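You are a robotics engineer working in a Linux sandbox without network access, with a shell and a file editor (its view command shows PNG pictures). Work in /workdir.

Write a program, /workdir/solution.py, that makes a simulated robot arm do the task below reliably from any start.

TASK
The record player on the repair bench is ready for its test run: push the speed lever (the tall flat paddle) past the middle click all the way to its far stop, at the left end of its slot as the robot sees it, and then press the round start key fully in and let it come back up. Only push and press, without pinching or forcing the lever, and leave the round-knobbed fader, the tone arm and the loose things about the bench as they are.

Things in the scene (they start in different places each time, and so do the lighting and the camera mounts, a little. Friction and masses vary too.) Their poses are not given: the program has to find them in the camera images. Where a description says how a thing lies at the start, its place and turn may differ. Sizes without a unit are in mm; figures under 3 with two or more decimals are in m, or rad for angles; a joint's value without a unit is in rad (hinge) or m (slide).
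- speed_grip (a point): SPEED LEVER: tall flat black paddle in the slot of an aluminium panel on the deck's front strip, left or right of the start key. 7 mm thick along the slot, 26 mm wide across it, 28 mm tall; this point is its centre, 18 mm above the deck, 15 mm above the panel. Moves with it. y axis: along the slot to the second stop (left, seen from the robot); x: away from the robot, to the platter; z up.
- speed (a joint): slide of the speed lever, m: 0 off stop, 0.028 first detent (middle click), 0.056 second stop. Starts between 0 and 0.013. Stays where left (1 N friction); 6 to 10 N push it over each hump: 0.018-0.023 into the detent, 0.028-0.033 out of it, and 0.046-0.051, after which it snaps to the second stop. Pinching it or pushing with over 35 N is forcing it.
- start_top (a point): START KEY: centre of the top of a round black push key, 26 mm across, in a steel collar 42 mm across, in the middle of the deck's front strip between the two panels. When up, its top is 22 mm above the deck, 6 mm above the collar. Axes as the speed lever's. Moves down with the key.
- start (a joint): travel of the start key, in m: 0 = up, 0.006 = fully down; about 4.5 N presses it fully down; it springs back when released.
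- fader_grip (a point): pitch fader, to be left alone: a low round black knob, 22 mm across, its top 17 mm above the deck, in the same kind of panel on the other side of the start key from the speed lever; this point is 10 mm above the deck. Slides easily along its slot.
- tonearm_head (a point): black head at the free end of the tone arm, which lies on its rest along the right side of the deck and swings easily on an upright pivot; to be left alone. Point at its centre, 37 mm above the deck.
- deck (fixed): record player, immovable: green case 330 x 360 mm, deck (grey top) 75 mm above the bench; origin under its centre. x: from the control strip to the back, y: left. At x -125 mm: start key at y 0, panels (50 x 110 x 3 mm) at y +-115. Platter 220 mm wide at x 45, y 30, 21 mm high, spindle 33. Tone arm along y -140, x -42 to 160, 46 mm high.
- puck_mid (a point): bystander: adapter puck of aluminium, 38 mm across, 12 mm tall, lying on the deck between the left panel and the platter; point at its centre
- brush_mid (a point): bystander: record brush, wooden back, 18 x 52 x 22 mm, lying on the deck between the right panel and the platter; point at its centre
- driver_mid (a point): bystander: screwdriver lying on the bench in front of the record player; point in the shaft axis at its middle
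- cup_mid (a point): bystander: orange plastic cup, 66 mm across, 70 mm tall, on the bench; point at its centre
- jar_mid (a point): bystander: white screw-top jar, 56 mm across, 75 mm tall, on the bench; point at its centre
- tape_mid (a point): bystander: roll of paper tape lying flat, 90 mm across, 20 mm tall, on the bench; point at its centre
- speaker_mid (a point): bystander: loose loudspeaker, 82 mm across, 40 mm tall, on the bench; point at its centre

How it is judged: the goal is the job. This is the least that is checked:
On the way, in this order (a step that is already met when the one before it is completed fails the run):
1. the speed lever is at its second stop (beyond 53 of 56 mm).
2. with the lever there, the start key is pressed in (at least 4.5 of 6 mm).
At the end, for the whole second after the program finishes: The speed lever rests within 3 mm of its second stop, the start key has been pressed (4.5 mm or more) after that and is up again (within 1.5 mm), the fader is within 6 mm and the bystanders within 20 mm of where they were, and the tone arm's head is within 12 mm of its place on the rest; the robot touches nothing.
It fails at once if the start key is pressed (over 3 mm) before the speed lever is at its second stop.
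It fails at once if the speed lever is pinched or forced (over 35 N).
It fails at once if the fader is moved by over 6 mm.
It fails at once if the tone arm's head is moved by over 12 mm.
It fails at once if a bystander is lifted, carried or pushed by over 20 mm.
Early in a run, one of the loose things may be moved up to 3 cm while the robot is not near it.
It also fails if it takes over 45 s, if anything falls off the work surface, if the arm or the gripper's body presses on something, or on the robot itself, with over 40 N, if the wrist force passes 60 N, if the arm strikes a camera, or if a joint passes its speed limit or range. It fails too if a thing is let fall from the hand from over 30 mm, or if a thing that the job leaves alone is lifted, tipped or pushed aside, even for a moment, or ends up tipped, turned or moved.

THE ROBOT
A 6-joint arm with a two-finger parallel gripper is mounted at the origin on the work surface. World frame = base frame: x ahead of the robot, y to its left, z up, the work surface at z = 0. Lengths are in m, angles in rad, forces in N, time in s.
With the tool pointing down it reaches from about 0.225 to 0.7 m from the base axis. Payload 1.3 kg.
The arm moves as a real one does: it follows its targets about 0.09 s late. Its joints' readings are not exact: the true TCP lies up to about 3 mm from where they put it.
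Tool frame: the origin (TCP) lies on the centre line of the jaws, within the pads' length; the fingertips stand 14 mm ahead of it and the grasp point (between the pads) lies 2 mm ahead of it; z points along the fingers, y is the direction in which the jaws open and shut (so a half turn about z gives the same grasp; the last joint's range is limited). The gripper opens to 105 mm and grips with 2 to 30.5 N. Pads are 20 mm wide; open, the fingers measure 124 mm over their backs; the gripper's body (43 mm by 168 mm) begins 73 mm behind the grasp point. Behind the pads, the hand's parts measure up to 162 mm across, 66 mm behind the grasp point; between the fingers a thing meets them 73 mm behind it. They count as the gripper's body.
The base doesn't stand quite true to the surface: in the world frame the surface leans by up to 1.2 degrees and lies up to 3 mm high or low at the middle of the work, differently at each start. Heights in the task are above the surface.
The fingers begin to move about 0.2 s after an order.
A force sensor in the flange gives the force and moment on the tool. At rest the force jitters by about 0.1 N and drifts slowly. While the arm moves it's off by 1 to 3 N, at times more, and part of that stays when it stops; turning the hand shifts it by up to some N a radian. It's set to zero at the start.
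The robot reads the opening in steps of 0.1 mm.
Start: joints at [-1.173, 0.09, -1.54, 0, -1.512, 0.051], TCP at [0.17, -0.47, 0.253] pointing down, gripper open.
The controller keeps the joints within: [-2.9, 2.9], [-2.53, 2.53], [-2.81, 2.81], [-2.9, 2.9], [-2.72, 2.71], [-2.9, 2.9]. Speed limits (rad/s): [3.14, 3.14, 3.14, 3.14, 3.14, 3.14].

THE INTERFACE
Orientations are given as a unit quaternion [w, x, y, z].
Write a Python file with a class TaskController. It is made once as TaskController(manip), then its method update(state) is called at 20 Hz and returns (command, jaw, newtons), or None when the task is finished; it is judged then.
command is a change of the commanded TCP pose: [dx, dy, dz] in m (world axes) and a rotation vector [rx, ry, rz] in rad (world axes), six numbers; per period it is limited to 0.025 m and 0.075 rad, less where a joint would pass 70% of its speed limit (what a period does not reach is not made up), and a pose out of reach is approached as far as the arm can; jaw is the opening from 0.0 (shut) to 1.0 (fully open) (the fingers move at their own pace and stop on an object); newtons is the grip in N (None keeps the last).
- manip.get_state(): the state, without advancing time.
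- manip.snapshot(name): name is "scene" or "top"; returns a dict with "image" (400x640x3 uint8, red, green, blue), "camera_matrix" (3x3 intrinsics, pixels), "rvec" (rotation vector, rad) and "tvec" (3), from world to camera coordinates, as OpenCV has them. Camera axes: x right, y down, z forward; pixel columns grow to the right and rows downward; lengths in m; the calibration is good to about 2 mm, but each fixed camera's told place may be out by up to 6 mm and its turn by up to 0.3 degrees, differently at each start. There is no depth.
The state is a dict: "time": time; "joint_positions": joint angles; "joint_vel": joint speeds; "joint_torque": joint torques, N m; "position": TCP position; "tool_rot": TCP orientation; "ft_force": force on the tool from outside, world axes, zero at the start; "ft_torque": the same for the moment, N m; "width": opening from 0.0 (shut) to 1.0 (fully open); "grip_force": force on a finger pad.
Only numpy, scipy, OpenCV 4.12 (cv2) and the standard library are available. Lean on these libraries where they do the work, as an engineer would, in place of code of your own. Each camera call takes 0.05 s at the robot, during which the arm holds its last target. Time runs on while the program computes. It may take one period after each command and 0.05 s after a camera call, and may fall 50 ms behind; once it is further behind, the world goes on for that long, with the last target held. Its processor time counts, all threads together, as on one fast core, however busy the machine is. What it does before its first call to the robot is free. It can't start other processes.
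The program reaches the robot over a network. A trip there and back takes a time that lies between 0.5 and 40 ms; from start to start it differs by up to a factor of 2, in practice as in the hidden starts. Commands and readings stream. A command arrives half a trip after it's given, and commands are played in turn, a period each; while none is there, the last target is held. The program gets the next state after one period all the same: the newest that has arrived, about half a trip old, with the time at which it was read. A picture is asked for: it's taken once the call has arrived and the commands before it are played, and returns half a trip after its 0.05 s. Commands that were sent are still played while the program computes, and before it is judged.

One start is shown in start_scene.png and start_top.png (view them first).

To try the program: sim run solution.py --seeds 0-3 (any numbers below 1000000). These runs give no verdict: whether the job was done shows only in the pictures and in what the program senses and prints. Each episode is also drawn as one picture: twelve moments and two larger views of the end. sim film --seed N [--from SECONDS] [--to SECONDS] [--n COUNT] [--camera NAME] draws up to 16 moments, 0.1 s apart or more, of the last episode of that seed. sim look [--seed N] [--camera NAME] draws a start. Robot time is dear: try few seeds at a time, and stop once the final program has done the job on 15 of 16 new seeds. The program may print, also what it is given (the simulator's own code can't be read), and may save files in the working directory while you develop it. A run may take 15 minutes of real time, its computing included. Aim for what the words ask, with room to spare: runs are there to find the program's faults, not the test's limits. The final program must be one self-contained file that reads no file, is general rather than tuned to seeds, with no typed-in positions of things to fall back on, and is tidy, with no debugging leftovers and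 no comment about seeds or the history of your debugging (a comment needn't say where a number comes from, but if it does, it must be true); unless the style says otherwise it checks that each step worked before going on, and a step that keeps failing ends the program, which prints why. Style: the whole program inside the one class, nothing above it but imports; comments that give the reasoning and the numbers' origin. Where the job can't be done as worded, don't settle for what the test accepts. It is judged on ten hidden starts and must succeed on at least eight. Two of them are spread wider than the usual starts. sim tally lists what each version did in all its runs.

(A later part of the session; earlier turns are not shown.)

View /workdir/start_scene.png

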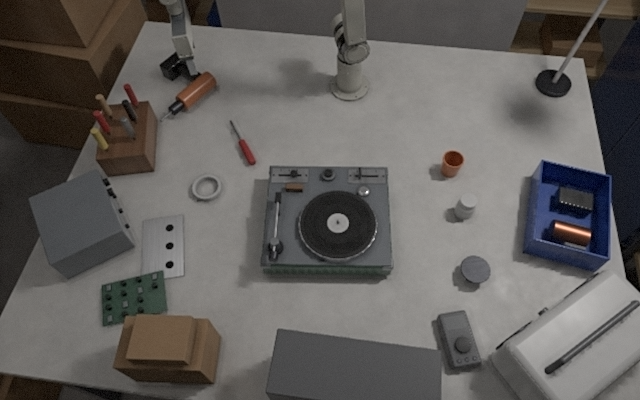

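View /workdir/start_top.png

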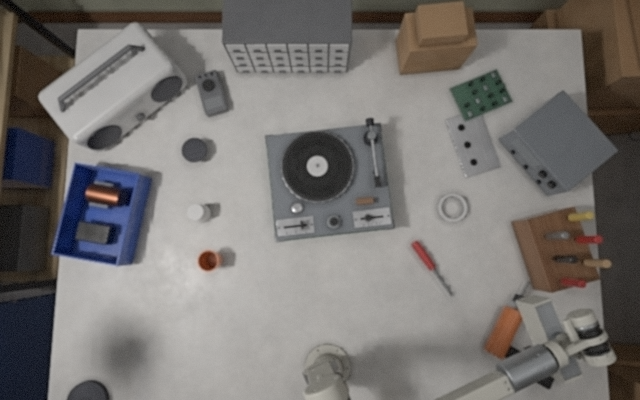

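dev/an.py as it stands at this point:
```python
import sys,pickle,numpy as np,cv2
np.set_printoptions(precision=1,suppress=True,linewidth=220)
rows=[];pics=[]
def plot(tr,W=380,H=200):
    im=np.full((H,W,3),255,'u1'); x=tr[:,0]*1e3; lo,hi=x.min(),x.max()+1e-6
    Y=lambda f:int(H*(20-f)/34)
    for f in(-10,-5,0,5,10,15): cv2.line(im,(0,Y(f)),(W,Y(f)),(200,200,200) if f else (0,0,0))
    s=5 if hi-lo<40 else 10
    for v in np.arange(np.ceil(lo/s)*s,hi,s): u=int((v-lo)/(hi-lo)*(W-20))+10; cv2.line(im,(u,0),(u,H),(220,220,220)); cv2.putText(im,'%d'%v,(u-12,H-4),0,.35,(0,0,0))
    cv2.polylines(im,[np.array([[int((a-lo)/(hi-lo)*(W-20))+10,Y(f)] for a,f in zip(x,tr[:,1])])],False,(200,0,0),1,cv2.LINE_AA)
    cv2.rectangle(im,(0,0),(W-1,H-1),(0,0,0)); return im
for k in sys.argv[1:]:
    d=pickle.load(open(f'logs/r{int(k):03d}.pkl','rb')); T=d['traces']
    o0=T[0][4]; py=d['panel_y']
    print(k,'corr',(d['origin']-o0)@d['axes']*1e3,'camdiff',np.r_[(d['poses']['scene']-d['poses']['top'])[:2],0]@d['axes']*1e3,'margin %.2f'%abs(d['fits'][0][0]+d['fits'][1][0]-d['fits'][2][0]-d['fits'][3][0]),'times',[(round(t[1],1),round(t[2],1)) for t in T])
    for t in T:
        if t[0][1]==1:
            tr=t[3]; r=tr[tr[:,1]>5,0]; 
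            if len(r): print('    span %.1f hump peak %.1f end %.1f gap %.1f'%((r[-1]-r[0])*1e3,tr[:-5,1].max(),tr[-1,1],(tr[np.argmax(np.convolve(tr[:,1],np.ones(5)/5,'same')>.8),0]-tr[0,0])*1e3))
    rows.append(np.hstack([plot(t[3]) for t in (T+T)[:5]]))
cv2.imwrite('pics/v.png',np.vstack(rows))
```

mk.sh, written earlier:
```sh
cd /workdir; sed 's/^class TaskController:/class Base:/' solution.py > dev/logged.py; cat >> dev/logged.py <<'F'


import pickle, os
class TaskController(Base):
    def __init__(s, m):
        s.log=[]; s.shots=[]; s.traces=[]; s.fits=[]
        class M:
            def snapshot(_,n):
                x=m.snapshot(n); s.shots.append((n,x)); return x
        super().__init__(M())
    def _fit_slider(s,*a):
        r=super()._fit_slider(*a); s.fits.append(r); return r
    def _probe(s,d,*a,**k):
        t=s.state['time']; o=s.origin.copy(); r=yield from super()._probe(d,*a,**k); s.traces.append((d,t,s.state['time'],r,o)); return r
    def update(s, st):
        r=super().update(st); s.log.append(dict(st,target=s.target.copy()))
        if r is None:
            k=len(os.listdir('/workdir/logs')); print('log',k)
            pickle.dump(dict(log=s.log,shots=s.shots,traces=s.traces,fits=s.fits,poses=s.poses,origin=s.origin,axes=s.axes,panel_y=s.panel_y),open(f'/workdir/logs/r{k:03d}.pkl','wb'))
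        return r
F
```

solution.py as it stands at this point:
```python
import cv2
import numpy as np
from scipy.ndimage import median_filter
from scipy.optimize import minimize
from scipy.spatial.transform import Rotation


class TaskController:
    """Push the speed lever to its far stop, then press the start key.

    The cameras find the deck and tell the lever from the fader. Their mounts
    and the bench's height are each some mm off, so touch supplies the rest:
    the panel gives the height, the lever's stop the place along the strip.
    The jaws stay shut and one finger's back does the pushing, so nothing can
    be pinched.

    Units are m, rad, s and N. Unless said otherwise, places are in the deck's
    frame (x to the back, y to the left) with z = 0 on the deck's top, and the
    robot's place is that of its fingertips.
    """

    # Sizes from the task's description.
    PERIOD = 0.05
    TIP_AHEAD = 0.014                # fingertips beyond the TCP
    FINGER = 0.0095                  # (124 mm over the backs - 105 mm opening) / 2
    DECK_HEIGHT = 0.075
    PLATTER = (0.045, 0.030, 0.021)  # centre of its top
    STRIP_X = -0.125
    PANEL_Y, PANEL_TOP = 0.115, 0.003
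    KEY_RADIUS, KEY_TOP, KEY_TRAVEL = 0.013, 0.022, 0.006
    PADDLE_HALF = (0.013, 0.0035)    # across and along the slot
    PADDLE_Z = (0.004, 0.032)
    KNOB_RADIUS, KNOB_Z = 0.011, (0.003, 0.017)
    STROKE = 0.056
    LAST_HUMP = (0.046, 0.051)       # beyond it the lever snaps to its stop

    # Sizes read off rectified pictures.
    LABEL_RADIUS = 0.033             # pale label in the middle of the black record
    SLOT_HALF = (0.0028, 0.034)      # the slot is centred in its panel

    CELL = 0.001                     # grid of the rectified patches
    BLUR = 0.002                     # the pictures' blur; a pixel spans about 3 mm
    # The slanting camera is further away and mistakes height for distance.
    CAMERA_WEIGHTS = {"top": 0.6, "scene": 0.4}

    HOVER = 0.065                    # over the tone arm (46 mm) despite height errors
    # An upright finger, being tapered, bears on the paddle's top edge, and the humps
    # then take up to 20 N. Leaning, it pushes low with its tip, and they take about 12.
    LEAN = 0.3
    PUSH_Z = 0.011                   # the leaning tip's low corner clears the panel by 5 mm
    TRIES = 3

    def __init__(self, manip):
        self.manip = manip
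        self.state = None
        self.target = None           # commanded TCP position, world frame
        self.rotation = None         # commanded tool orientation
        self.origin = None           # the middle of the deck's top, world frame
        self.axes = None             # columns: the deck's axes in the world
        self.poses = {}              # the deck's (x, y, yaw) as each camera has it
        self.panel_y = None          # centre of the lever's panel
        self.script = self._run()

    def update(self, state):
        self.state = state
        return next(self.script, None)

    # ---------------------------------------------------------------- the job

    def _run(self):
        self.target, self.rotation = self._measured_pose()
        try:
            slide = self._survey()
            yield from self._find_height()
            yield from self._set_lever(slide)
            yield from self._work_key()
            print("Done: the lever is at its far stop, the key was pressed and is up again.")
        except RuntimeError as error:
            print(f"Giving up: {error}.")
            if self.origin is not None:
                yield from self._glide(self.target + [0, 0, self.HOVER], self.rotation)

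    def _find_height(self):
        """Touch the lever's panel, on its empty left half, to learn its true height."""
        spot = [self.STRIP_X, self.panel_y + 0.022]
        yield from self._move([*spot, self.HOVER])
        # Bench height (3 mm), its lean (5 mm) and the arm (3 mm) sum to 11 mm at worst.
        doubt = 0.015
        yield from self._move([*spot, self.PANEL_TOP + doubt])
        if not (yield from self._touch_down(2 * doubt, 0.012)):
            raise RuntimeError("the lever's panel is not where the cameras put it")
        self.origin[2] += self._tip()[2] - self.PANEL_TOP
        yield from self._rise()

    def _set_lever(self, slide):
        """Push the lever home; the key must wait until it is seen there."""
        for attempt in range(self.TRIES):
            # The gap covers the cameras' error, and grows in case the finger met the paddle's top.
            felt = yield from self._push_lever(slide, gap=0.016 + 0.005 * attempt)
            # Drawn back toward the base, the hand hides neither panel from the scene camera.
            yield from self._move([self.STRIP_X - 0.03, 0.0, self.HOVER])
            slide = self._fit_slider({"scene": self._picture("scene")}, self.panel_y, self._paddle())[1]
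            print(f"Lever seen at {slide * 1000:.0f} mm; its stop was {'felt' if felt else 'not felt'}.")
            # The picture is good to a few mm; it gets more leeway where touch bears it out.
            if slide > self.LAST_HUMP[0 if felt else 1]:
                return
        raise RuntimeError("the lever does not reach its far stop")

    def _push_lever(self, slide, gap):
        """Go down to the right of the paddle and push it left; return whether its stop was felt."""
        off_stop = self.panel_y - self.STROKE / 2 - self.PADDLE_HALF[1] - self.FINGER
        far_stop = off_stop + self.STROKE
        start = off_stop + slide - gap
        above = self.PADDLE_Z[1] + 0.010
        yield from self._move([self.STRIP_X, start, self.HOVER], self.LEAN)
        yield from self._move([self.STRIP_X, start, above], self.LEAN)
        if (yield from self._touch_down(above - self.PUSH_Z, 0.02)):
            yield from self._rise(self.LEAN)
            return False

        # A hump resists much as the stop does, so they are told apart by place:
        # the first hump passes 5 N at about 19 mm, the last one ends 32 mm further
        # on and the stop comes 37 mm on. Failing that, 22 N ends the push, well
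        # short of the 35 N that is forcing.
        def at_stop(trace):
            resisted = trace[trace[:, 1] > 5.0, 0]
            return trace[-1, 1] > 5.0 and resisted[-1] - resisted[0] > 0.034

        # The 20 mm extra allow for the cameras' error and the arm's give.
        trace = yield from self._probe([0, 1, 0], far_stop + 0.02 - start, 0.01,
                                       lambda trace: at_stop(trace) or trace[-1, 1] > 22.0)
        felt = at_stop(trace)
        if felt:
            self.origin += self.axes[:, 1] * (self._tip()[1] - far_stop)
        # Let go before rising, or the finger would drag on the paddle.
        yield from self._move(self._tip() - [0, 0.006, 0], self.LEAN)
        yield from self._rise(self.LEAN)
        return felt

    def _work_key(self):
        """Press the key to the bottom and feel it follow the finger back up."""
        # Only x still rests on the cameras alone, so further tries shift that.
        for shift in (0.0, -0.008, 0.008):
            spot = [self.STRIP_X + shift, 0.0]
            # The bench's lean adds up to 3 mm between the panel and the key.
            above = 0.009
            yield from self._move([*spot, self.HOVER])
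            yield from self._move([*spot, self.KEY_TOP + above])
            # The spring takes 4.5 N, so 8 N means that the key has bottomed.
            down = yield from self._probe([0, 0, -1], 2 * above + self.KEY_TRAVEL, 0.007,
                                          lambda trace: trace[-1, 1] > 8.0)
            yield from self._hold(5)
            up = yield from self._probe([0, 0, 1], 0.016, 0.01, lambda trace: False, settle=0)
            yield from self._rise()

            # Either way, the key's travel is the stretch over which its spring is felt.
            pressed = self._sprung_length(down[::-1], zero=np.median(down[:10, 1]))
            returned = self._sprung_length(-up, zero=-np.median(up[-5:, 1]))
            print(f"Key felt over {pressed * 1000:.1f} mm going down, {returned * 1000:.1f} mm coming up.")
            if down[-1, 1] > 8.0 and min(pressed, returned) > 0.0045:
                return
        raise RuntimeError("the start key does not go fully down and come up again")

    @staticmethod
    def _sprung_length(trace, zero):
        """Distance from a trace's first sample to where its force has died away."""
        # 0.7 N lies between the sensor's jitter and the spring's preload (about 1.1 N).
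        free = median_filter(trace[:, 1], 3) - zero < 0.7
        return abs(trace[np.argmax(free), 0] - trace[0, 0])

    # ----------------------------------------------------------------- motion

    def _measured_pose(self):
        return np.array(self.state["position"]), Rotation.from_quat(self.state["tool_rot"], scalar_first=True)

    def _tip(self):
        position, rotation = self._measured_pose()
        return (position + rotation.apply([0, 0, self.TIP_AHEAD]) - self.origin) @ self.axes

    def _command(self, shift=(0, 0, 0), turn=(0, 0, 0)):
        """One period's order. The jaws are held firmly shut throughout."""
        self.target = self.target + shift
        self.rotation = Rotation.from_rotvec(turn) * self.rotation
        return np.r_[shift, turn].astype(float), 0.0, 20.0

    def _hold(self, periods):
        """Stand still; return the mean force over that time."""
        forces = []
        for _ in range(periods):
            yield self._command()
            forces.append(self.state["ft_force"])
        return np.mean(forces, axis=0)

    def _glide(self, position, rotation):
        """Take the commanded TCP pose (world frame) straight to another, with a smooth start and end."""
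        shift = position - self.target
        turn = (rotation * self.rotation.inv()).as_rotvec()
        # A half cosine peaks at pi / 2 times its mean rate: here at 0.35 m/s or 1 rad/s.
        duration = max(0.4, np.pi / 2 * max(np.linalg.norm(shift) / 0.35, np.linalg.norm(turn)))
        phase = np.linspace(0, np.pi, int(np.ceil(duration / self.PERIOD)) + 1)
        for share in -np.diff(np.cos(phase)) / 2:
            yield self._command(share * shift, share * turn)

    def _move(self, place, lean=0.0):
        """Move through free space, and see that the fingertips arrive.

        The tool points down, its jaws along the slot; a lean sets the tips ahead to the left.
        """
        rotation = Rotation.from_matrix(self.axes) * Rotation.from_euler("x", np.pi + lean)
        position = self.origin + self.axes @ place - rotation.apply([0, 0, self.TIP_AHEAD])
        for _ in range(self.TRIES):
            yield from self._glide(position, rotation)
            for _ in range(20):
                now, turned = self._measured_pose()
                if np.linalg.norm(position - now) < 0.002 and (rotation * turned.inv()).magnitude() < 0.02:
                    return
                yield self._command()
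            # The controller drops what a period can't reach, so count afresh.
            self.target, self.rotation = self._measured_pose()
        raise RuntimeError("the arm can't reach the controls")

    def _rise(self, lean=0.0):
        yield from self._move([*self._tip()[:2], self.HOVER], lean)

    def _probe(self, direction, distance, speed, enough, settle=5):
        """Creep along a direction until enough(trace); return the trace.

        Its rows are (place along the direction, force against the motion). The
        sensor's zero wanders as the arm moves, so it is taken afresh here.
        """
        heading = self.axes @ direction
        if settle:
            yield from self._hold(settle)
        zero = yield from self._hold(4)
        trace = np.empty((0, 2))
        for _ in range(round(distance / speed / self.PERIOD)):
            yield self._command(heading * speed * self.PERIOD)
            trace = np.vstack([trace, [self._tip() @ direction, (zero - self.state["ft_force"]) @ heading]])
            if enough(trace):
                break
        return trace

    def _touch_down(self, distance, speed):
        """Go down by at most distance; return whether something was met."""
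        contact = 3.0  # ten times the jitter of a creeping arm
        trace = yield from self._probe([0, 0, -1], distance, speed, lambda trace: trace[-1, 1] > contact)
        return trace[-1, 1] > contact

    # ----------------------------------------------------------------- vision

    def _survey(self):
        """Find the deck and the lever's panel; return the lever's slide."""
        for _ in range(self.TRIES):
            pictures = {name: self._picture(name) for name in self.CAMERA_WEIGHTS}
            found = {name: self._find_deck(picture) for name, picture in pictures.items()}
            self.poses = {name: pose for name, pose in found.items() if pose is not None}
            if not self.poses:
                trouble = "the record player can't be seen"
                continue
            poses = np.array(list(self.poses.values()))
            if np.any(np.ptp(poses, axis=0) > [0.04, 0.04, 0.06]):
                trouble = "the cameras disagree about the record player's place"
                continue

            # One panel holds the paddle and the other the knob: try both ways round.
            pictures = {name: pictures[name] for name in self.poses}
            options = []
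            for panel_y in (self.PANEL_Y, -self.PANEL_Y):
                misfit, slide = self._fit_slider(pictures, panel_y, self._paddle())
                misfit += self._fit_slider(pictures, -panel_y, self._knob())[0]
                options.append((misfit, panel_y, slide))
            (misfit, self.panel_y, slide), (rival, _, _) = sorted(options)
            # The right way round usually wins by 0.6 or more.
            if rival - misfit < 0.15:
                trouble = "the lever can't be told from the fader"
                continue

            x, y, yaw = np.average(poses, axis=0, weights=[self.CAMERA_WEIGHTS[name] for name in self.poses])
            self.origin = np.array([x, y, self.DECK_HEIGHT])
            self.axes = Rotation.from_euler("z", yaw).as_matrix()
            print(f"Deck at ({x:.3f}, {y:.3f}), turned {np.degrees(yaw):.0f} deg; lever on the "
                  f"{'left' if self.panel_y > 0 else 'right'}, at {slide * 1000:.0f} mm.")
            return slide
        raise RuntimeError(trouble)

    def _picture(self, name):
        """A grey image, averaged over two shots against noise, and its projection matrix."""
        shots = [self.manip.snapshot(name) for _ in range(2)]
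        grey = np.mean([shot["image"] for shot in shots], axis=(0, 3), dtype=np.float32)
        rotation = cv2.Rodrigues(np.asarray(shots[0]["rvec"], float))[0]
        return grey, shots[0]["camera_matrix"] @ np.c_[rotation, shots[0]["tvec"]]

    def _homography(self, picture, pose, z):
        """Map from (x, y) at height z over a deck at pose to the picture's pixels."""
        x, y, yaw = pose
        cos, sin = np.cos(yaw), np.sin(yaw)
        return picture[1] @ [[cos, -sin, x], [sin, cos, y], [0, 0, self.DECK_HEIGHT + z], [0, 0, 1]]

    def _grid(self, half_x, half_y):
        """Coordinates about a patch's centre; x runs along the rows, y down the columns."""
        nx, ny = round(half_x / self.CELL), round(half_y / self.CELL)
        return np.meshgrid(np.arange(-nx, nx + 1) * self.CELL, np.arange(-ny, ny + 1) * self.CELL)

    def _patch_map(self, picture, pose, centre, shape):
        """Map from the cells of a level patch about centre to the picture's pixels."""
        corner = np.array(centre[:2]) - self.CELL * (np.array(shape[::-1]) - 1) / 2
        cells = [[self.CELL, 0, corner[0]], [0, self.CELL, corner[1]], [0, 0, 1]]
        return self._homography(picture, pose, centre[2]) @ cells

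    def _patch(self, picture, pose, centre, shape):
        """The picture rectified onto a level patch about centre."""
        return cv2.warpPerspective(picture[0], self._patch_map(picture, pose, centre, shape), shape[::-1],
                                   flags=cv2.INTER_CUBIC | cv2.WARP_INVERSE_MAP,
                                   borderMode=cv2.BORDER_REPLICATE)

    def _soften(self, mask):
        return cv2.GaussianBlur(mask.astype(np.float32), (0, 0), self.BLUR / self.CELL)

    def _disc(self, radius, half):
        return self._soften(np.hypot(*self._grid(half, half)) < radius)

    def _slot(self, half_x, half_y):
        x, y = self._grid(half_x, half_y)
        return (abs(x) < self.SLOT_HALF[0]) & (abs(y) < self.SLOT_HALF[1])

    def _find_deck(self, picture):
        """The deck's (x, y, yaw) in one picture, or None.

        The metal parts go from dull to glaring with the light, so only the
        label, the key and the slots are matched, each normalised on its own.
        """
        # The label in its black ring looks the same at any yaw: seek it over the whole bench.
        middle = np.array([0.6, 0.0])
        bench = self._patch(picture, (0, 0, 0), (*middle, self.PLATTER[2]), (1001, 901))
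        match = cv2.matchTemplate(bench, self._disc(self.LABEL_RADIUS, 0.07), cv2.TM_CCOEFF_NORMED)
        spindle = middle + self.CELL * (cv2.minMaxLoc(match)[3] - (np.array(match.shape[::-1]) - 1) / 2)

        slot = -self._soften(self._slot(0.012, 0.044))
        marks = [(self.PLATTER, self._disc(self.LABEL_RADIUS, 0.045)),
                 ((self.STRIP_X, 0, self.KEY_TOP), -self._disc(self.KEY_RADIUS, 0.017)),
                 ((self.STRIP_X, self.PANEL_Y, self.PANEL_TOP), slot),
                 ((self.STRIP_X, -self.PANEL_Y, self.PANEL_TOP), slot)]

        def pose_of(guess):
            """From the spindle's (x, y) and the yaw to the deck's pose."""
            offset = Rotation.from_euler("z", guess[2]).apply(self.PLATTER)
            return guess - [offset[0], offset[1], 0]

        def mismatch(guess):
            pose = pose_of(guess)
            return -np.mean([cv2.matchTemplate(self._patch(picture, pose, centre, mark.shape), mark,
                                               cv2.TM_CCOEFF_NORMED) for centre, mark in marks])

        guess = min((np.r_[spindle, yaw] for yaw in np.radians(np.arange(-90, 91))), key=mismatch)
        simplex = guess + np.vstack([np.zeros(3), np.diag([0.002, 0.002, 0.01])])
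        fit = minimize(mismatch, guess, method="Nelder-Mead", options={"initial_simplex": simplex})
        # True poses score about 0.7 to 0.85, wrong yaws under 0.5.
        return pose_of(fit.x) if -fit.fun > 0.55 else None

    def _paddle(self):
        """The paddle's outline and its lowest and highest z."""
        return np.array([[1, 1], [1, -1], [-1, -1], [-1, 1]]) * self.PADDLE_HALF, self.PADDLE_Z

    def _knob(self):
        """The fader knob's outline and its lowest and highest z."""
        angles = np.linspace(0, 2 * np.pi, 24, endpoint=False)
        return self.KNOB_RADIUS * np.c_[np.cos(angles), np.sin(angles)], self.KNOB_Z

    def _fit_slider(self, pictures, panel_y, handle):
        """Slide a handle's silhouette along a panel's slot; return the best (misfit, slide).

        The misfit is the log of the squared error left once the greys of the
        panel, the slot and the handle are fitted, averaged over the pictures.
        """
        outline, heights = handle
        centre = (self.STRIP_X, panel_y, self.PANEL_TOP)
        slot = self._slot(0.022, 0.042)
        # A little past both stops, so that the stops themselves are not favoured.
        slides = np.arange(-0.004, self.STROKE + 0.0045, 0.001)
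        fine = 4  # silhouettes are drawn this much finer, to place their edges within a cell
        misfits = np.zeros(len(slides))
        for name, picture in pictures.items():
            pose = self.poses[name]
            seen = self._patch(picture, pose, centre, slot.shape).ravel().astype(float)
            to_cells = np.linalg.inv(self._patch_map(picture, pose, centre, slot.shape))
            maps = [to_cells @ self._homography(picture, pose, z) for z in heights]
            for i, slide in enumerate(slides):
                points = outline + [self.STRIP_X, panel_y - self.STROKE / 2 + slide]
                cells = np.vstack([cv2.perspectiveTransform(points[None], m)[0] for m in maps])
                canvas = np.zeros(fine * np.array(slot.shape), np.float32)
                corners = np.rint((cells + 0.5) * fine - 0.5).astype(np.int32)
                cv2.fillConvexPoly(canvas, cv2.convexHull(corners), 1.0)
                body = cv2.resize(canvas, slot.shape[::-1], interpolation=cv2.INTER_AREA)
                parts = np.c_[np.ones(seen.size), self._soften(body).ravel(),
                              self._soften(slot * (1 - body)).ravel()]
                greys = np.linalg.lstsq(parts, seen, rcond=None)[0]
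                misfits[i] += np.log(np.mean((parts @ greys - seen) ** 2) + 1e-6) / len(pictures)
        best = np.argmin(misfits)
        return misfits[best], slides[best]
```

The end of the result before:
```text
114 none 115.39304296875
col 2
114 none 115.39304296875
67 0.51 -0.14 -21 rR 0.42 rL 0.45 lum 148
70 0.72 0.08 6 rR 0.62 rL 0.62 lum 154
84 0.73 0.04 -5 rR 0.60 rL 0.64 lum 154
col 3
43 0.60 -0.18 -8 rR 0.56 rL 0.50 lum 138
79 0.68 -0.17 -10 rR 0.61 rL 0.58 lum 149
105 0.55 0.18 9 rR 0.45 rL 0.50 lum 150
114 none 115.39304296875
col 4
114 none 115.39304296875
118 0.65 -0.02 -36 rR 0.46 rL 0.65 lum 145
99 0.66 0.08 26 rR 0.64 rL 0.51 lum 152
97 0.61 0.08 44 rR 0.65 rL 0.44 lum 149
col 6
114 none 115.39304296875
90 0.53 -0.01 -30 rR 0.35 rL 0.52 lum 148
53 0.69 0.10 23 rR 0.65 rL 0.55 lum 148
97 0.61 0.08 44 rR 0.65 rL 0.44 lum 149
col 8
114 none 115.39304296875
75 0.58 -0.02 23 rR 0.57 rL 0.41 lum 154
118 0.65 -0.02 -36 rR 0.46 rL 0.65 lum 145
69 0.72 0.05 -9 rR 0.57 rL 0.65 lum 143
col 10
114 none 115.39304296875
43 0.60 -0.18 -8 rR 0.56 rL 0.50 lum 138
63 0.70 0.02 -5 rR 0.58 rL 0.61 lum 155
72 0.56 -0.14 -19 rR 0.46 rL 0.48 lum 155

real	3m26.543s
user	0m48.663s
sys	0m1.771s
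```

```bash
cd /workdir; for s in 114 97 118 90 84; do sim run dev/logged.py --seeds $s; done; python3 dev/an.py 5 6 7 8 9
```

View /workdir/pics/v.png

View /workdir/pics/top_114.png

```text
seed 114: ran (29.78 s, 0.9 s of it while the program computed)
  peaks (forces smoothed over 0.04 s; joint_speed as a share of its limit): {'wrist_N': 13.45, 'joint_speed': 0.31}
  printed:
    Deck at (0.704, -0.077), turned -1 deg; lever on the left, at 11 mm.
    Lever seen at 56 mm; its stop was felt.
    Key felt over 6.5 mm going down, 6.5 mm coming up.
    Done: the lever is at its far stop, the key was pressed and is up again.
    log 5
seed 114 drawn, picture: /workdir/pics/film_16_114.png
1 run
seed 97: ran (31.6 s, 0.84 s of it while the program computed)
  peaks (forces smoothed over 0.04 s; joint_speed as a share of its limit): {'wrist_N': 16.46, 'joint_speed': 0.64}
  printed:
    Deck at (0.602, 0.063), turned 44 deg; lever on the right, at 0 mm.
    Lever seen at 57 mm; its stop was felt.
    Key felt over 6.3 mm going down, 6.3 mm coming up.
    Done: the lever is at its far stop, the key was pressed and is up again.
    log 6
seed 97 drawn, picture: /workdir/pics/film_17_97.png
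1 run
seed 118: ran (29.56 s, 0.82 s of it while the program computed)
  peaks (forces smoothed over 0.04 s; joint_speed as a share of its limit): {'wrist_N': 13.36, 'joint_speed': 0.41}
  printed:
    Deck at (0.626, -0.009), turned -36 deg; lever on the right, at 1 mm.
    Lever seen at 57 mm; its stop was felt.
    Key felt over 6.4 mm going down, 6.3 mm coming up.
    Done: the lever is at its far stop, the key was pressed and is up again.
    log 7
seed 118 drawn, picture: /workdir/pics/film_18_118.png
1 run
seed 90: ran (29.83 s, 0.82 s of it while the program computed)
  peaks (forces smoothed over 0.04 s; joint_speed as a share of its limit): {'wrist_N': 16.78, 'joint_speed': 0.35}
  printed:
    Deck at (0.538, -0.036), turned -30 deg; lever on the left, at 1 mm.
    Lever seen at 56 mm; its stop was felt.
    Key felt over 6.2 mm going down, 6.4 mm coming up.
    Done: the lever is at its far stop, the key was pressed and is up again.
    log 8
seed 90 drawn, picture: /workdir/pics/film_19_90.png
1 run
seed 84: ran (28.68 s, 0.92 s of it while the program computed)
  peaks (forces smoothed over 0.04 s; joint_speed as a share of its limit): {'wrist_N': 21.94, 'joint_speed': 0.3}
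  printed:
    Deck at (0.705, 0.034), turned -3 deg; lever on the left, at 13 mm.
    Lever seen at 56 mm; its stop was felt.
    Key felt over 6.4 mm going down, 6.3 mm coming up.
    Done: the lever is at its far stop, the key was pressed and is up again.
    log 9
seed 84 drawn, picture: /workdir/pics/film_20_84.png
1 run
5 corr [ 0.   6.  -2.4] camdiff [ 0.7 12.4  0. ] margin 0.69 times [(4.9, 7.0), (9.3, 11.3), (11.3, 18.7), (23.4, 25.9), (26.2, 28.0)]
    span 36.1 hump peak 13.4 end 6.1 gap 22.0
6 corr [0.  3.6 0.6] camdiff [2.9 0.3 0. ] margin 0.84 times [(5.0, 6.9), (9.4, 11.4), (11.4, 19.7), (23.4, 26.4), (26.7, 28.5)]
    span 36.2 hump peak 15.3 end 6.0 gap 20.9
7 corr [-0.   5.6 -1.7] camdiff [ 1.4 -3.5  0. ] margin 0.98 times [(4.6, 6.7), (9.1, 11.1), (11.1, 19.4), (22.8, 25.7), (26.0, 27.8)]
    span 36.4 hump peak 12.8 end 6.5 gap 9.4
8 corr [ 0.   3.5 -0.8] camdiff [-0.7  1.5  0. ] margin 0.88 times [(5.0, 7.0), (9.4, 11.4), (11.4, 19.5), (22.9, 26.0), (26.2, 28.1)]
    span 36.3 hump peak 13.3 end 6.9 gap 20.2
9 corr [-0.   4.3  2. ] camdiff [-4.7 -2.3  0. ] margin 1.27 times [(5.3, 7.1), (9.4, 11.4), (11.4, 18.6), (21.7, 24.8), (25.0, 26.8)]
    span 36.5 hump peak 16.6 end 9.1 gap 19.4
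```

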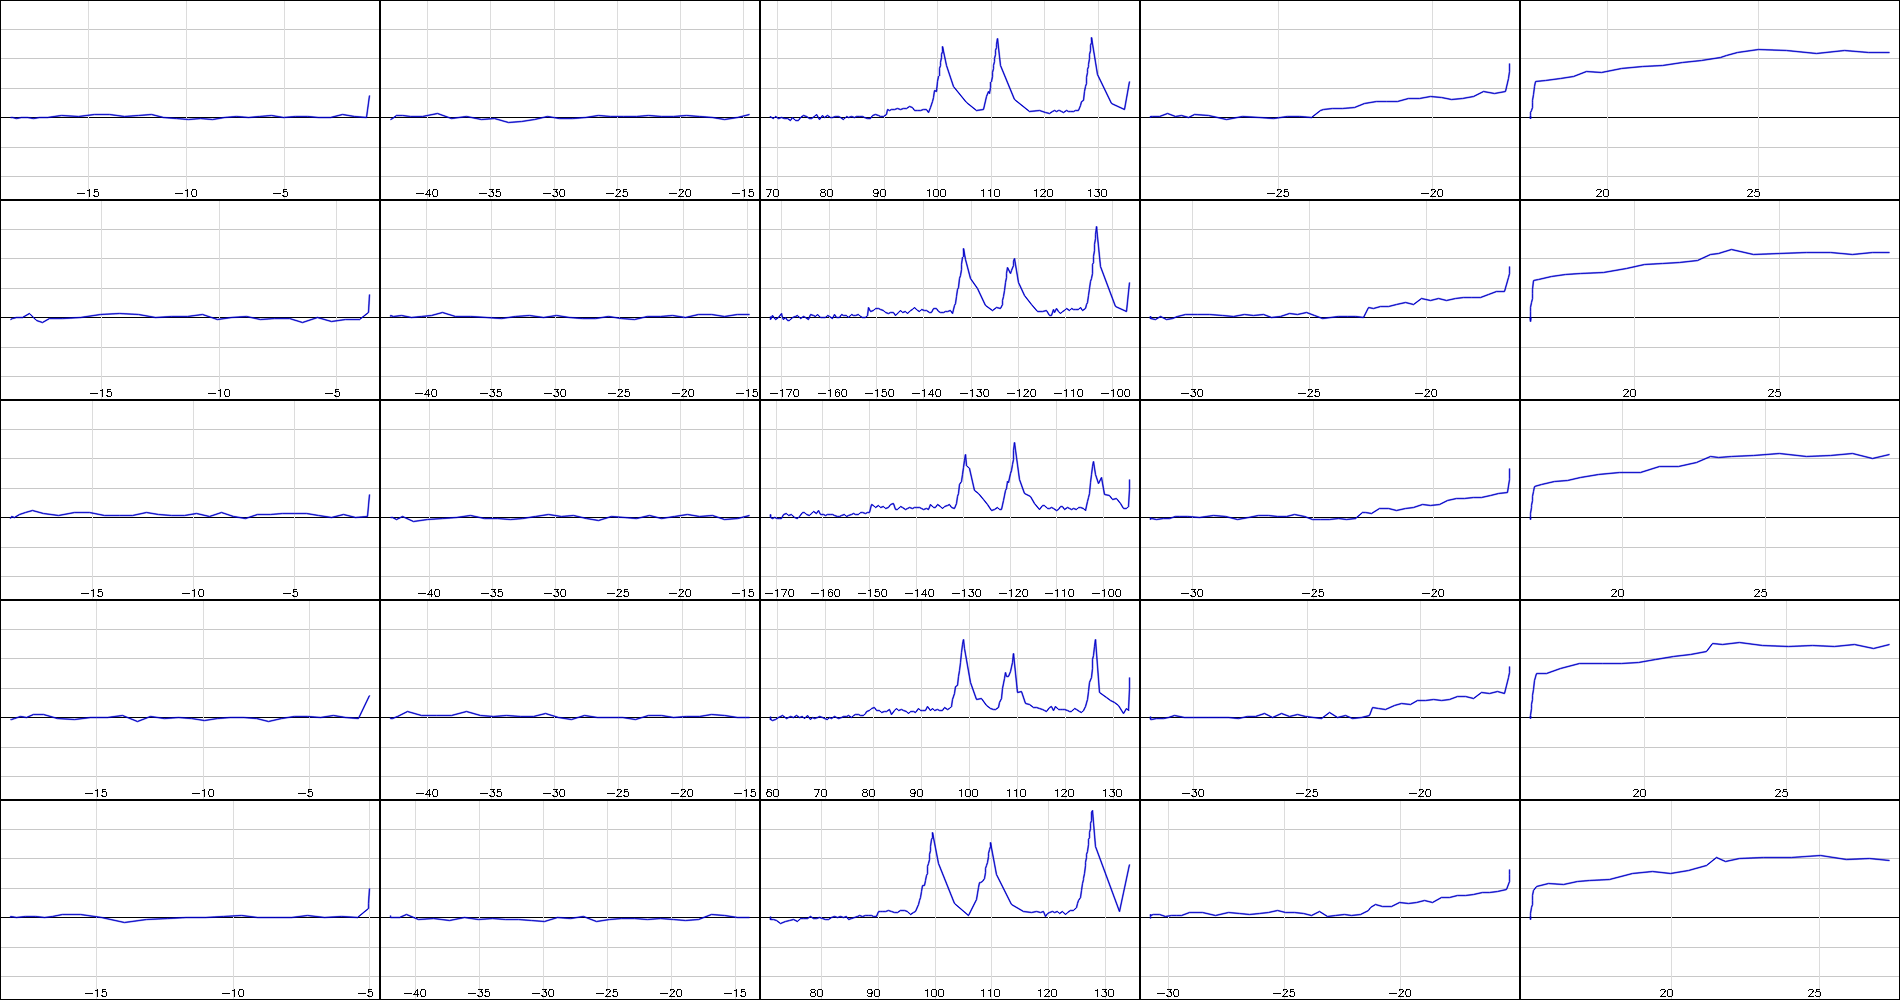

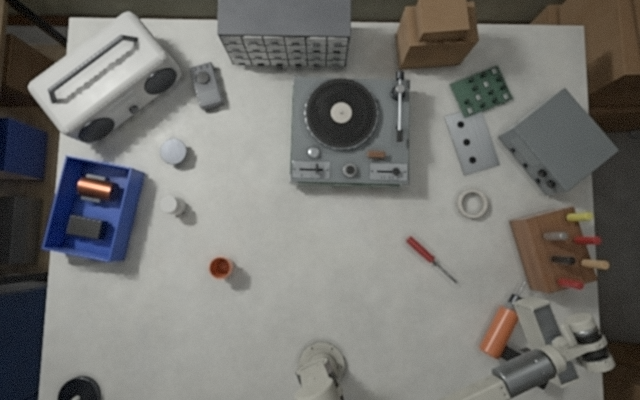

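```bash
cd /workdir; cat > dev/a3.py <<'E'
import sys,pickle,numpy as np
from scipy.signal import find_peaks
np.set_printoptions(precision=2,suppress=True,linewidth=220,floatmode='fixed')
rows=[]
for k in sys.argv[1:]:
    d=pickle.load(open(f'logs/r{int(k):03d}.pkl','rb')); t=[t for t in d['traces'] if t[0][1]==1][0]; A=d['axes']
    L=[l for l in d['log'] if t[1]+.25<l['time']<t[2]+.1]
    F=np.array([l['ft_force'] for l in L])@A; M=np.array([l['ft_torque'] for l in L])@A; F-=F[:10].mean(0); M-=M[:10].mean(0)
    P=np.array([l['position'] for l in L])@A*1e3
    for j,i in enumerate(find_peaks(-F[:,1],height=7,distance=12)[0][:3]):
        n=0
        while -F[i-n,1]>5: n+=1
        print(k,j,F[i],'Tz %.0f'%(M[i,2]*100),'n',n,'dy %.2f'%(P[i,1]-P[i-n,1]),'Fy',-F[i-3:i+4,1]); rows.append([int(k),j,*F[i]])
r=np.array(rows)
for sel in (r[:,0]>0,r[:,0]>3):
  q=r[sel]; X=np.c_[np.ones(len(q)),abs(q[:,2]),abs(q[:,4])]; b=np.linalg.lstsq(X,-q[:,3])[0]; print(b,np.std(X@b+q[:,3]),np.std(q[:,3]))
E
python3 dev/a3.py 1 2 3 4 5 6 7 8 9
```

```text
1 0 [ -1.21 -11.75   0.21] Tz 3 n 10 dy 2.14 Fy [ 9.41  9.88 10.64 11.75  6.81  3.72  2.08]
1 1 [ -0.03 -11.55  -0.55] Tz 3 n 9 dy 2.00 Fy [ 8.80  9.92 10.90 11.55  7.05  3.88  2.43]
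1 2 [ -3.04 -18.57   0.99] Tz 4 n 16 dy 2.24 Fy [16.05 17.02 17.83 18.57 -0.29  1.54  7.48]
2 0 [  2.97 -12.92  -4.40] Tz -0 n 12 dy 1.72 Fy [10.62 11.65 12.05 12.92  9.00  4.47  1.83]
2 1 [  4.48 -15.27  -4.50] Tz 1 n 16 dy 2.34 Fy [12.81 14.08 14.67 15.27  3.95  0.91  0.96]
2 2 [  5.06 -17.03  -4.41] Tz 1 n 18 dy 2.03 Fy [15.35 16.30 16.44 17.03  7.61  0.30  9.65]
3 0 [ -1.81 -12.05   4.01] Tz 5 n 10 dy 1.86 Fy [ 9.72 10.65 11.62 12.05  7.83  4.55  2.76]
3 1 [ -3.21 -12.90   5.75] Tz 4 n 11 dy 2.21 Fy [10.24 11.12 12.13 12.90  6.56  3.54  1.95]
3 2 [ -3.07 -19.94   7.57] Tz 8 n 17 dy 2.27 Fy [17.49 18.43 18.89 19.94 -0.12  0.96]
4 0 [ -3.40 -10.90   2.50] Tz 20 n 8 dy 1.99 Fy [ 8.29  9.44 10.09 10.90  7.17  5.99  3.17]
4 1 [ -2.72 -10.98   2.58] Tz 18 n 9 dy 2.14 Fy [ 8.15  8.83 10.03 10.98  5.36  2.99  1.76]
4 2 [ -3.12 -11.85   5.72] Tz 21 n 7 dy 1.11 Fy [ 9.08  9.99 11.04 11.85  6.15  5.80  3.31]
5 0 [ -1.77 -12.15   0.22] Tz 10 n 10 dy 1.31 Fy [10.17 10.74 11.20 12.15  8.88  5.24  2.50]
5 1 [ -2.17 -13.40  -0.03] Tz 9 n 14 dy 1.63 Fy [11.34 11.97 12.44 13.40  8.90  3.10  1.09]
5 2 [ -3.75 -13.62   0.61] Tz 16 n 13 dy 1.43 Fy [11.33 12.20 12.77 13.62  7.31  2.45  1.40]
6 0 [  2.15 -11.77  -4.06] Tz -11 n 8 dy 1.47 Fy [ 8.99 10.20 10.30 11.77  9.84  6.58  5.01]
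6 1 [  1.80 -10.12  -3.41] Tz -7 n 9 dy 2.21 Fy [ 8.05  8.86  9.49 10.12  6.03  3.70  2.18]
6 2 [  2.96 -15.46  -5.60] Tz -15 n 12 dy 1.63 Fy [13.36 14.09 15.26 15.46  8.75  1.92  1.00]
7 0 [ -2.69 -10.75   5.92] Tz 22 n 6 dy 1.42 Fy [ 7.39  8.44  9.67 10.75  8.91  8.34  4.52]
7 1 [ -2.87 -12.73   6.22] Tz 17 n 8 dy 1.89 Fy [ 9.01  9.84 11.31 12.73  6.47  4.01  3.53]
7 2 [-2.51 -9.55  5.67] Tz 13 n 4 dy 0.84 Fy [5.98 7.34 8.72 9.55 7.27 5.77 6.79]
8 0 [ -5.50 -13.35   8.32] Tz 29 n 8 dy 1.99 Fy [ 9.45 11.22 12.52 13.35 11.80  6.09  3.22]
8 1 [ -3.49 -11.02   5.44] Tz 18 n 8 dy 2.50 Fy [ 7.03  7.92  9.44 11.02  4.35  4.45  2.42]
8 2 [ -5.29 -13.38   7.67] Tz 31 n 7 dy 1.42 Fy [ 9.89 10.65 12.10 13.38  4.31  3.43  2.94]
9 0 [ -5.98 -14.60   5.48] Tz 39 n 14 dy 2.00 Fy [12.23 13.38 13.73 14.60  9.29  2.51  0.54]
9 1 [ -5.44 -12.82   4.94] Tz 33 n 14 dy 2.57 Fy [11.08 11.69 12.27 12.82  7.48  2.31  1.19]
9 2 [ -8.71 -18.36   7.97] Tz 50 n 18 dy 2.04 Fy [16.05 16.70 17.92 18.36 12.14  1.21  9.19]
[10.91  0.85 -0.12] 2.2438962075959736 2.600058953726959
[ 9.73  1.02 -0.19] 1.3458260163295632 2.06411734513509
```

```bash
cd /workdir; python3 - <<'E'
s=open('dev/logged.py').read().replace('            yield from self._work_key()\n','')
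a=s.replace("far_stop + 0.02 - start, 0.01,","far_stop + 0.02 - start, 0.018,"); assert a!=s
open('dev/exp3.py','w').write(a)
b=s.replace("""            yield self._command(heading * speed * self.PERIOD)
""","""            f = self.state["ft_force"] - zero
            side = f - heading * (f @ heading)
            give = 1e-4 * side if direction[1] and -f @ heading > 3 else 0
            if direction[1]:
                give = give - 0.15 * given * (-f @ heading <= 3)
                given = given + give
            yield self._command(heading * speed * self.PERIOD + give)
""").replace("        trace = np.empty((0, 2))\n","        trace = np.empty((0, 2)); given = np.zeros(3)\n"); assert b!=s
open('dev/exp4.py','w').write(b)
E
sim run dev/exp3.py --seeds 84 | head -2;  sim run dev/exp4.py --seeds 84 | head -2; python3 dev/a3.py 9 10 11
```

```text
seed 84: ran (19.11 s, 0.92 s of it while the program computed)
  peaks (forces smoothed over 0.04 s; joint_speed as a share of its limit): {'wrist_N': 18.85, 'joint_speed': 0.3}
seed 84: ran (22.26 s, 0.92 s of it while the program computed)
  peaks (forces smoothed over 0.04 s; joint_speed as a share of its limit): {'wrist_N': 19.18, 'joint_speed': 0.3}
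9 0 [ -5.98 -14.60   5.48] Tz 39 n 14 dy 2.00 Fy [12.23 13.38 13.73 14.60  9.29  2.51  0.54]
9 1 [ -5.44 -12.82   4.94] Tz 33 n 14 dy 2.57 Fy [11.08 11.69 12.27 12.82  7.48  2.31  1.19]
9 2 [ -8.71 -18.36   7.97] Tz 50 n 18 dy 2.04 Fy [16.05 16.70 17.92 18.36 12.14  1.21  9.19]
10 0 [ -3.94 -10.24   3.57] Tz 23 n 6 dy 2.25 Fy [ 8.60  9.89  8.89 10.24  8.47  4.78  1.43]
10 1 [ -5.29 -13.12   4.77] Tz 32 n 7 dy 2.24 Fy [ 9.06 10.57 12.00 13.12  5.20  1.46  1.12]
10 2 [ -7.68 -17.06   6.85] Tz 46 n 9 dy 2.16 Fy [13.18 14.11 15.62 17.06  3.85  0.40 10.10]
11 0 [ -0.28 -14.73   1.65] Tz 3 n 17 dy 2.14 Fy [13.45 14.22 14.52 14.73  7.22  2.92  1.51]
11 1 [ -2.67 -11.98   2.93] Tz 15 n 10 dy 2.15 Fy [10.51 11.01 11.52 11.98  8.59  4.32  1.85]
11 2 [ -2.78 -19.58   0.98] Tz 22 n 24 dy 2.30 Fy [16.36 17.31 18.72 19.58  1.08  9.49  9.95]
[13.81  1.77 -1.73] 2.5172214591421445 2.906797184457271
[13.81  1.77 -1.73] 2.5172214591421445 2.906797184457271
```

```bash
cd /workdir; python3 - <<'E'
s=open('solution.py').read()
def rep(a,b):
    global s
    assert s.count(a)==1,a
    s=s.replace(a,b)
rep('''    # An upright finger, being tapered, bears on the paddle's top edge, and the humps
    # then take up to 20 N. Leaning, it pushes low with its tip, and they take about 12.
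''','''    # An upright finger, being tapered, would bear on the paddle's top edge;
    # leaning, it pushes low on the paddle's face with its tip.
''')
rep('''        # A hump resists much as the stop does, so they are told apart by place:
        # the first hump passes 5 N at about 19 mm, the last one ends 32 mm further
        # on and the stop comes 37 mm on. Failing that, 22 N ends the push, well
        # short of the 35 N that is forcing.
''','''        # A hump can take up to 20 N at the wrist, so it is told from the stop by
        # place: the first passes 5 N at about 19 mm, the last ends 32 mm further on
        # and the stop comes 37 mm on. Failing that, 26 N in all ends the push; with
        # a few N more from the arm's lag, that is short of the 35 N that is forcing.
''')
rep('''start, 0.01,
                                       lambda trace: at_stop(trace) or trace[-1, 1] > 22.0)''','''start, 0.012,
                                       lambda trace: at_stop(trace) or trace[-1, 2] > 26.0)''')
rep('''        Its rows are (place along the direction, force against the motion). The
        sensor's zero wanders as the arm moves, so it is taken afresh here.''','''        Its rows are (place along the direction, force against the motion, force
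        in all). The sensor's zero wanders as the arm moves, so it is taken afresh.''')
rep("np.empty((0, 2))","np.empty((0, 3))")
rep('''            trace = np.vstack([trace, [self._tip() @ direction, (zero - self.state["ft_force"]) @ heading]])
''','''            force = self.state["ft_force"] - zero
            trace = np.vstack([trace, [self._tip() @ direction, -force @ heading, np.linalg.norm(force)]])
''')
rep('''        if settle:
            yield from self._hold(settle)
        zero = yield from self._hold(4)
''','''        zero = yield from self._rest()
''')
rep("enough, settle=5)","enough)")
rep('''    def _hold(self, periods):
        """Stand still; return the mean force over that time."""
        forces = []
        for _ in range(periods):
            yield self._command()
            forces.append(self.state["ft_force"])
        return np.mean(forces, axis=0)
''','''    def _rest(self):
        """Stand until the arm has caught up; return the mean of the last few forces."""
        forces = []
        for _ in range(9):
            yield self._command()
            forces.append(self.state["ft_force"])
        return np.mean(forces[-4:], axis=0)
''')
rep('''            yield from self._hold(5)
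            up = yield from self._probe([0, 0, 1], 0.016, 0.01, lambda trace: False, settle=0)''','''            up = yield from self._probe([0, 0, 1], 0.016, 0.01, lambda trace: False)''')
rep('''            # Either way, the key's travel is the stretch over which its spring is felt.
''','''            # Down or up, the key's travel is the stretch over which its spring is felt,
            # counted from the bottom against the force read while clear of the key.
''')
open('solution.py','w').write(s)
E
sh dev/mk.sh; python3 - <<'E'
s=open('/workdir/dev/logged.py').read()
a=s.replace("            yield from self._set_lever(slide)\n","            self.origin += self.axes[:,1]*0.0195\n            yield from self._set_lever(slide)\n"); assert a!=s
open('/workdir/dev/exp5.py','w').write(a)
a=s.replace("at_stop(trace) or trace[-1, 2] > 26.0","at_stop(trace) or trace[-1, 2] > 26.0 or (gap<0.017 and trace[-1,0]>off_stop+0.043)"); assert a!=s
open('/workdir/dev/exp6.py','w').write(a)
E
sim run dev/exp5.py --seeds 8; sim run dev/exp6.py --seeds 90; python3 dev/an.py 12 13
python3 - <<'E'
import sys,pickle,glob; sys.path.insert(0,'/workdir')
import numpy as np, solution
from scipy.optimize import minimize
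sc=[]
def mm(f,g,**k):
    r=minimize(f,g,**k); ys=np.radians(np.arange(-90,91)); w=max(-f(np.r_[g[:2],y]) for y in ys if abs(y-g[2])>.15); sc.append((-r.fun,w)); return r
solution.minimize=mm
ds=[pickle.load(open(f,'rb')) for f in sorted(glob.glob('/workdir/data/g*'))]
for f in sorted(glob.glob('/workdir/logs/r*'))[:9]:
    s=pickle.load(open(f,'rb'))['shots']; ds.append({'top':[s[0][1],s[1][1]],'scene':[s[2][1],s[3][1]]})
for d in ds:
    class M:
        i=0
        def snapshot(s,n): s.i+=1; return d[n][s.i%2]
    c=solution.TaskController(M())
    for n in('top','scene'): c._find_deck(c._picture(n))
sc=np.array(sc); print('top',sc[::2].min(0),sc[::2].max(0),'scene',sc[1::2].min(0),sc[1::2].max(0))
E
```

```text
seed 8: ran (26.07 s, 0.95 s of it while the program computed)
  peaks (forces smoothed over 0.04 s; joint_speed as a share of its limit): {'wrist_N': 17.76, 'joint_speed': 0.36}
  printed:
    Deck at (0.577, 0.073), turned 10 deg; lever on the left, at 9 mm.
    Lever seen at 55 mm; its stop was felt.
    Key felt over 6.4 mm going down, 6.5 mm coming up.
    Done: the lever is at its far stop, the key was pressed and is up again.
    log 12
seed 8 drawn, picture: /workdir/pics/film_23_8.png
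1 run
seed 90: ran (37.0 s, 0.82 s of it while the program computed)
  peaks (forces smoothed over 0.04 s; joint_speed as a share of its limit): {'wrist_N': 28.9, 'joint_speed': 0.35}
  printed:
    Deck at (0.538, -0.036), turned -30 deg; lever on the left, at 1 mm.
    Lever seen at 41 mm; its stop was not felt.
    Lever seen at 56 mm; its stop was not felt.
    Key felt over 6.2 mm going down, 6.4 mm coming up.
    Done: the lever is at its far stop, the key was pressed and is up again.
    log 13
seed 90 drawn, picture: /workdir/pics/film_24_90.png
1 run
12 corr [ 0.   6.  -0.9] camdiff [ 8.4 -0.8  0. ] margin 1.44 times [(5.1, 7.1), (9.4, 11.4), (11.4, 16.2), (19.3, 22.2), (22.2, 24.2)]
    span 36.2 hump peak 15.4 end 7.2 gap 3.8
13 corr [ 0.   0.  -0.8] camdiff [-0.7  1.5  0. ] margin 0.88 times [(5.0, 7.0), (9.4, 11.4), (11.4, 16.9), (20.4, 22.4), (22.4, 26.7), (30.1, 33.2), (33.2, 35.2)]
    span 12.3 hump peak 10.7 end 1.5 gap 20.1
    span 8.8 hump peak 16.6 end 21.5 gap 25.1
top [0.80852097 0.39361268] [0.86444777 0.47842583] scene [0.63543141 0.35743511] [0.81112522 0.46333164]
```

```bash
cd /workdir; python3 - <<'E'
s=open('solution.py').read()
def rep(a,b):
    global s
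    assert s.count(a)==1,a
    s=s.replace(a,b)
rep('''    LAST_HUMP = (0.046, 0.051)       # beyond it the lever snaps to its stop
''','''    HUMPS = (0.0205, 0.0305, 0.0485)  # their crests; past the last, the lever snaps to its stop
''')
rep('''            # The picture is good to a few mm; it gets more leeway where touch bears it out.
            if slide > self.LAST_HUMP[0 if felt else 1]:
''','''            # The lever can't rest between 46 and 56 mm, and the picture is good to
            # about 2 mm. It gets a little more leeway where touch bears it out.
            if slide > (0.0495 if felt else 0.0515):
''')
rep('''        # A hump can take up to 20 N at the wrist, so it is told from the stop by
        # place: the first passes 5 N at about 19 mm, the last ends 32 mm further on
        # and the stop comes 37 mm on. Failing that, 26 N in all ends the push; with
        # a few N more from the arm's lag, that is short of the 35 N that is forcing.
        def at_stop(trace):
            resisted = trace[trace[:, 1] > 5.0, 0]
            return trace[-1, 1] > 5.0 and resisted[-1] - resisted[0] > 0.034

        # The 20 mm extra allow for the cameras' error and the arm's give.
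''','''        # A hump can take 20 N at the wrist, so it is told from the stop by place. The
        # first hump ahead passes 5 N some 1.5 mm before its crest, which ties the
        # finger's travel to the slide; beyond 53 mm, only the stop is left to resist.
        first_resistance = min([crest for crest in self.HUMPS if crest > slide], default=self.HUMPS[-1]) - 0.0015

        def at_stop(trace):
            resisted = trace[trace[:, 1] > 5.0, 0]
            return trace[-1, 1] > 5.0 and first_resistance + resisted[-1] - resisted[0] > 0.053

        # The 20 mm extra allow for the cameras' error and the arm's give. 26 N ends the
        # push in any case: the arm's lag adds about 3 N, and 35 N would be forcing.
''')
rep("True poses score about 0.7 to 0.85, wrong yaws under 0.5.","True poses score 0.6 to 0.9, wrong yaws under 0.5.")
open('solution.py','w').write(s)
E
sh dev/mk.sh; python3 - <<'E'
s=open('/workdir/dev/logged.py').read()
a=s.replace("            yield from self._set_lever(slide)\n","            self.origin += self.axes[:,1]*0.026\n            yield from self._set_lever(slide)\n"); assert a!=s
open('/workdir/dev/exp5.py','w').write(a)
a=s.replace("at_stop(trace) or trace[-1, 2] > 26.0","at_stop(trace) or trace[-1, 2] > 26.0 or (gap<0.017 and trace[-1,0]>off_stop+0.028)"); assert a!=s
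open('/workdir/dev/exp6.py','w').write(a)
E
sim run dev/exp5.py --seeds 8; sim run dev/exp6.py --seeds 90; python3 dev/an.py 14 15
```

```text
seed 8: ran (29.79 s, 0.95 s of it while the program computed)
  peaks (forces smoothed over 0.04 s; joint_speed as a share of its limit): {'wrist_N': 17.95, 'joint_speed': 0.35}
  printed:
    Deck at (0.577, 0.073), turned 10 deg; lever on the left, at 9 mm.
    Lever seen at 9 mm; its stop was not felt.
    Lever seen at 55 mm; its stop was felt.
    Key felt over 6.4 mm going down, 6.2 mm coming up.
    Done: the lever is at its far stop, the key was pressed and is up again.
    log 14
seed 8 drawn, picture: /workdir/pics/film_25_8.png
1 run
seed 90: ran (36.55 s, 0.82 s of it while the program computed)
  peaks (forces smoothed over 0.04 s; joint_speed as a share of its limit): {'wrist_N': 17.61, 'joint_speed': 0.35}
  printed:
    Deck at (0.538, -0.036), turned -30 deg; lever on the left, at 1 mm.
    Lever seen at 27 mm; its stop was not felt.
    Lever seen at 56 mm; its stop was felt.
    Key felt over 6.2 mm going down, 6.4 mm coming up.
    Done: the lever is at its far stop, the key was pressed and is up again.
    log 15
seed 90 drawn, picture: /workdir/pics/film_26_90.png
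1 run
14 corr [ 0.   5.9 -0.9] camdiff [ 8.4 -0.8  0. ] margin 1.44 times [(5.1, 7.1), (9.5, 10.6), (13.3, 15.3), (15.3, 19.9), (23.0, 25.9), (25.9, 28.0)]
    span 36.3 hump peak 15.0 end 5.5 gap 1.6
15 corr [ 0.   3.5 -0.8] camdiff [-0.7  1.5  0. ] margin 0.88 times [(5.0, 7.0), (9.4, 11.4), (11.4, 15.7), (19.2, 21.2), (21.2, 26.3), (29.7, 32.7), (32.7, 34.8)]
    span 3.4 hump peak 9.4 end 2.0 gap 20.1
    span 26.3 hump peak 14.2 end 7.8 gap 25.5
```

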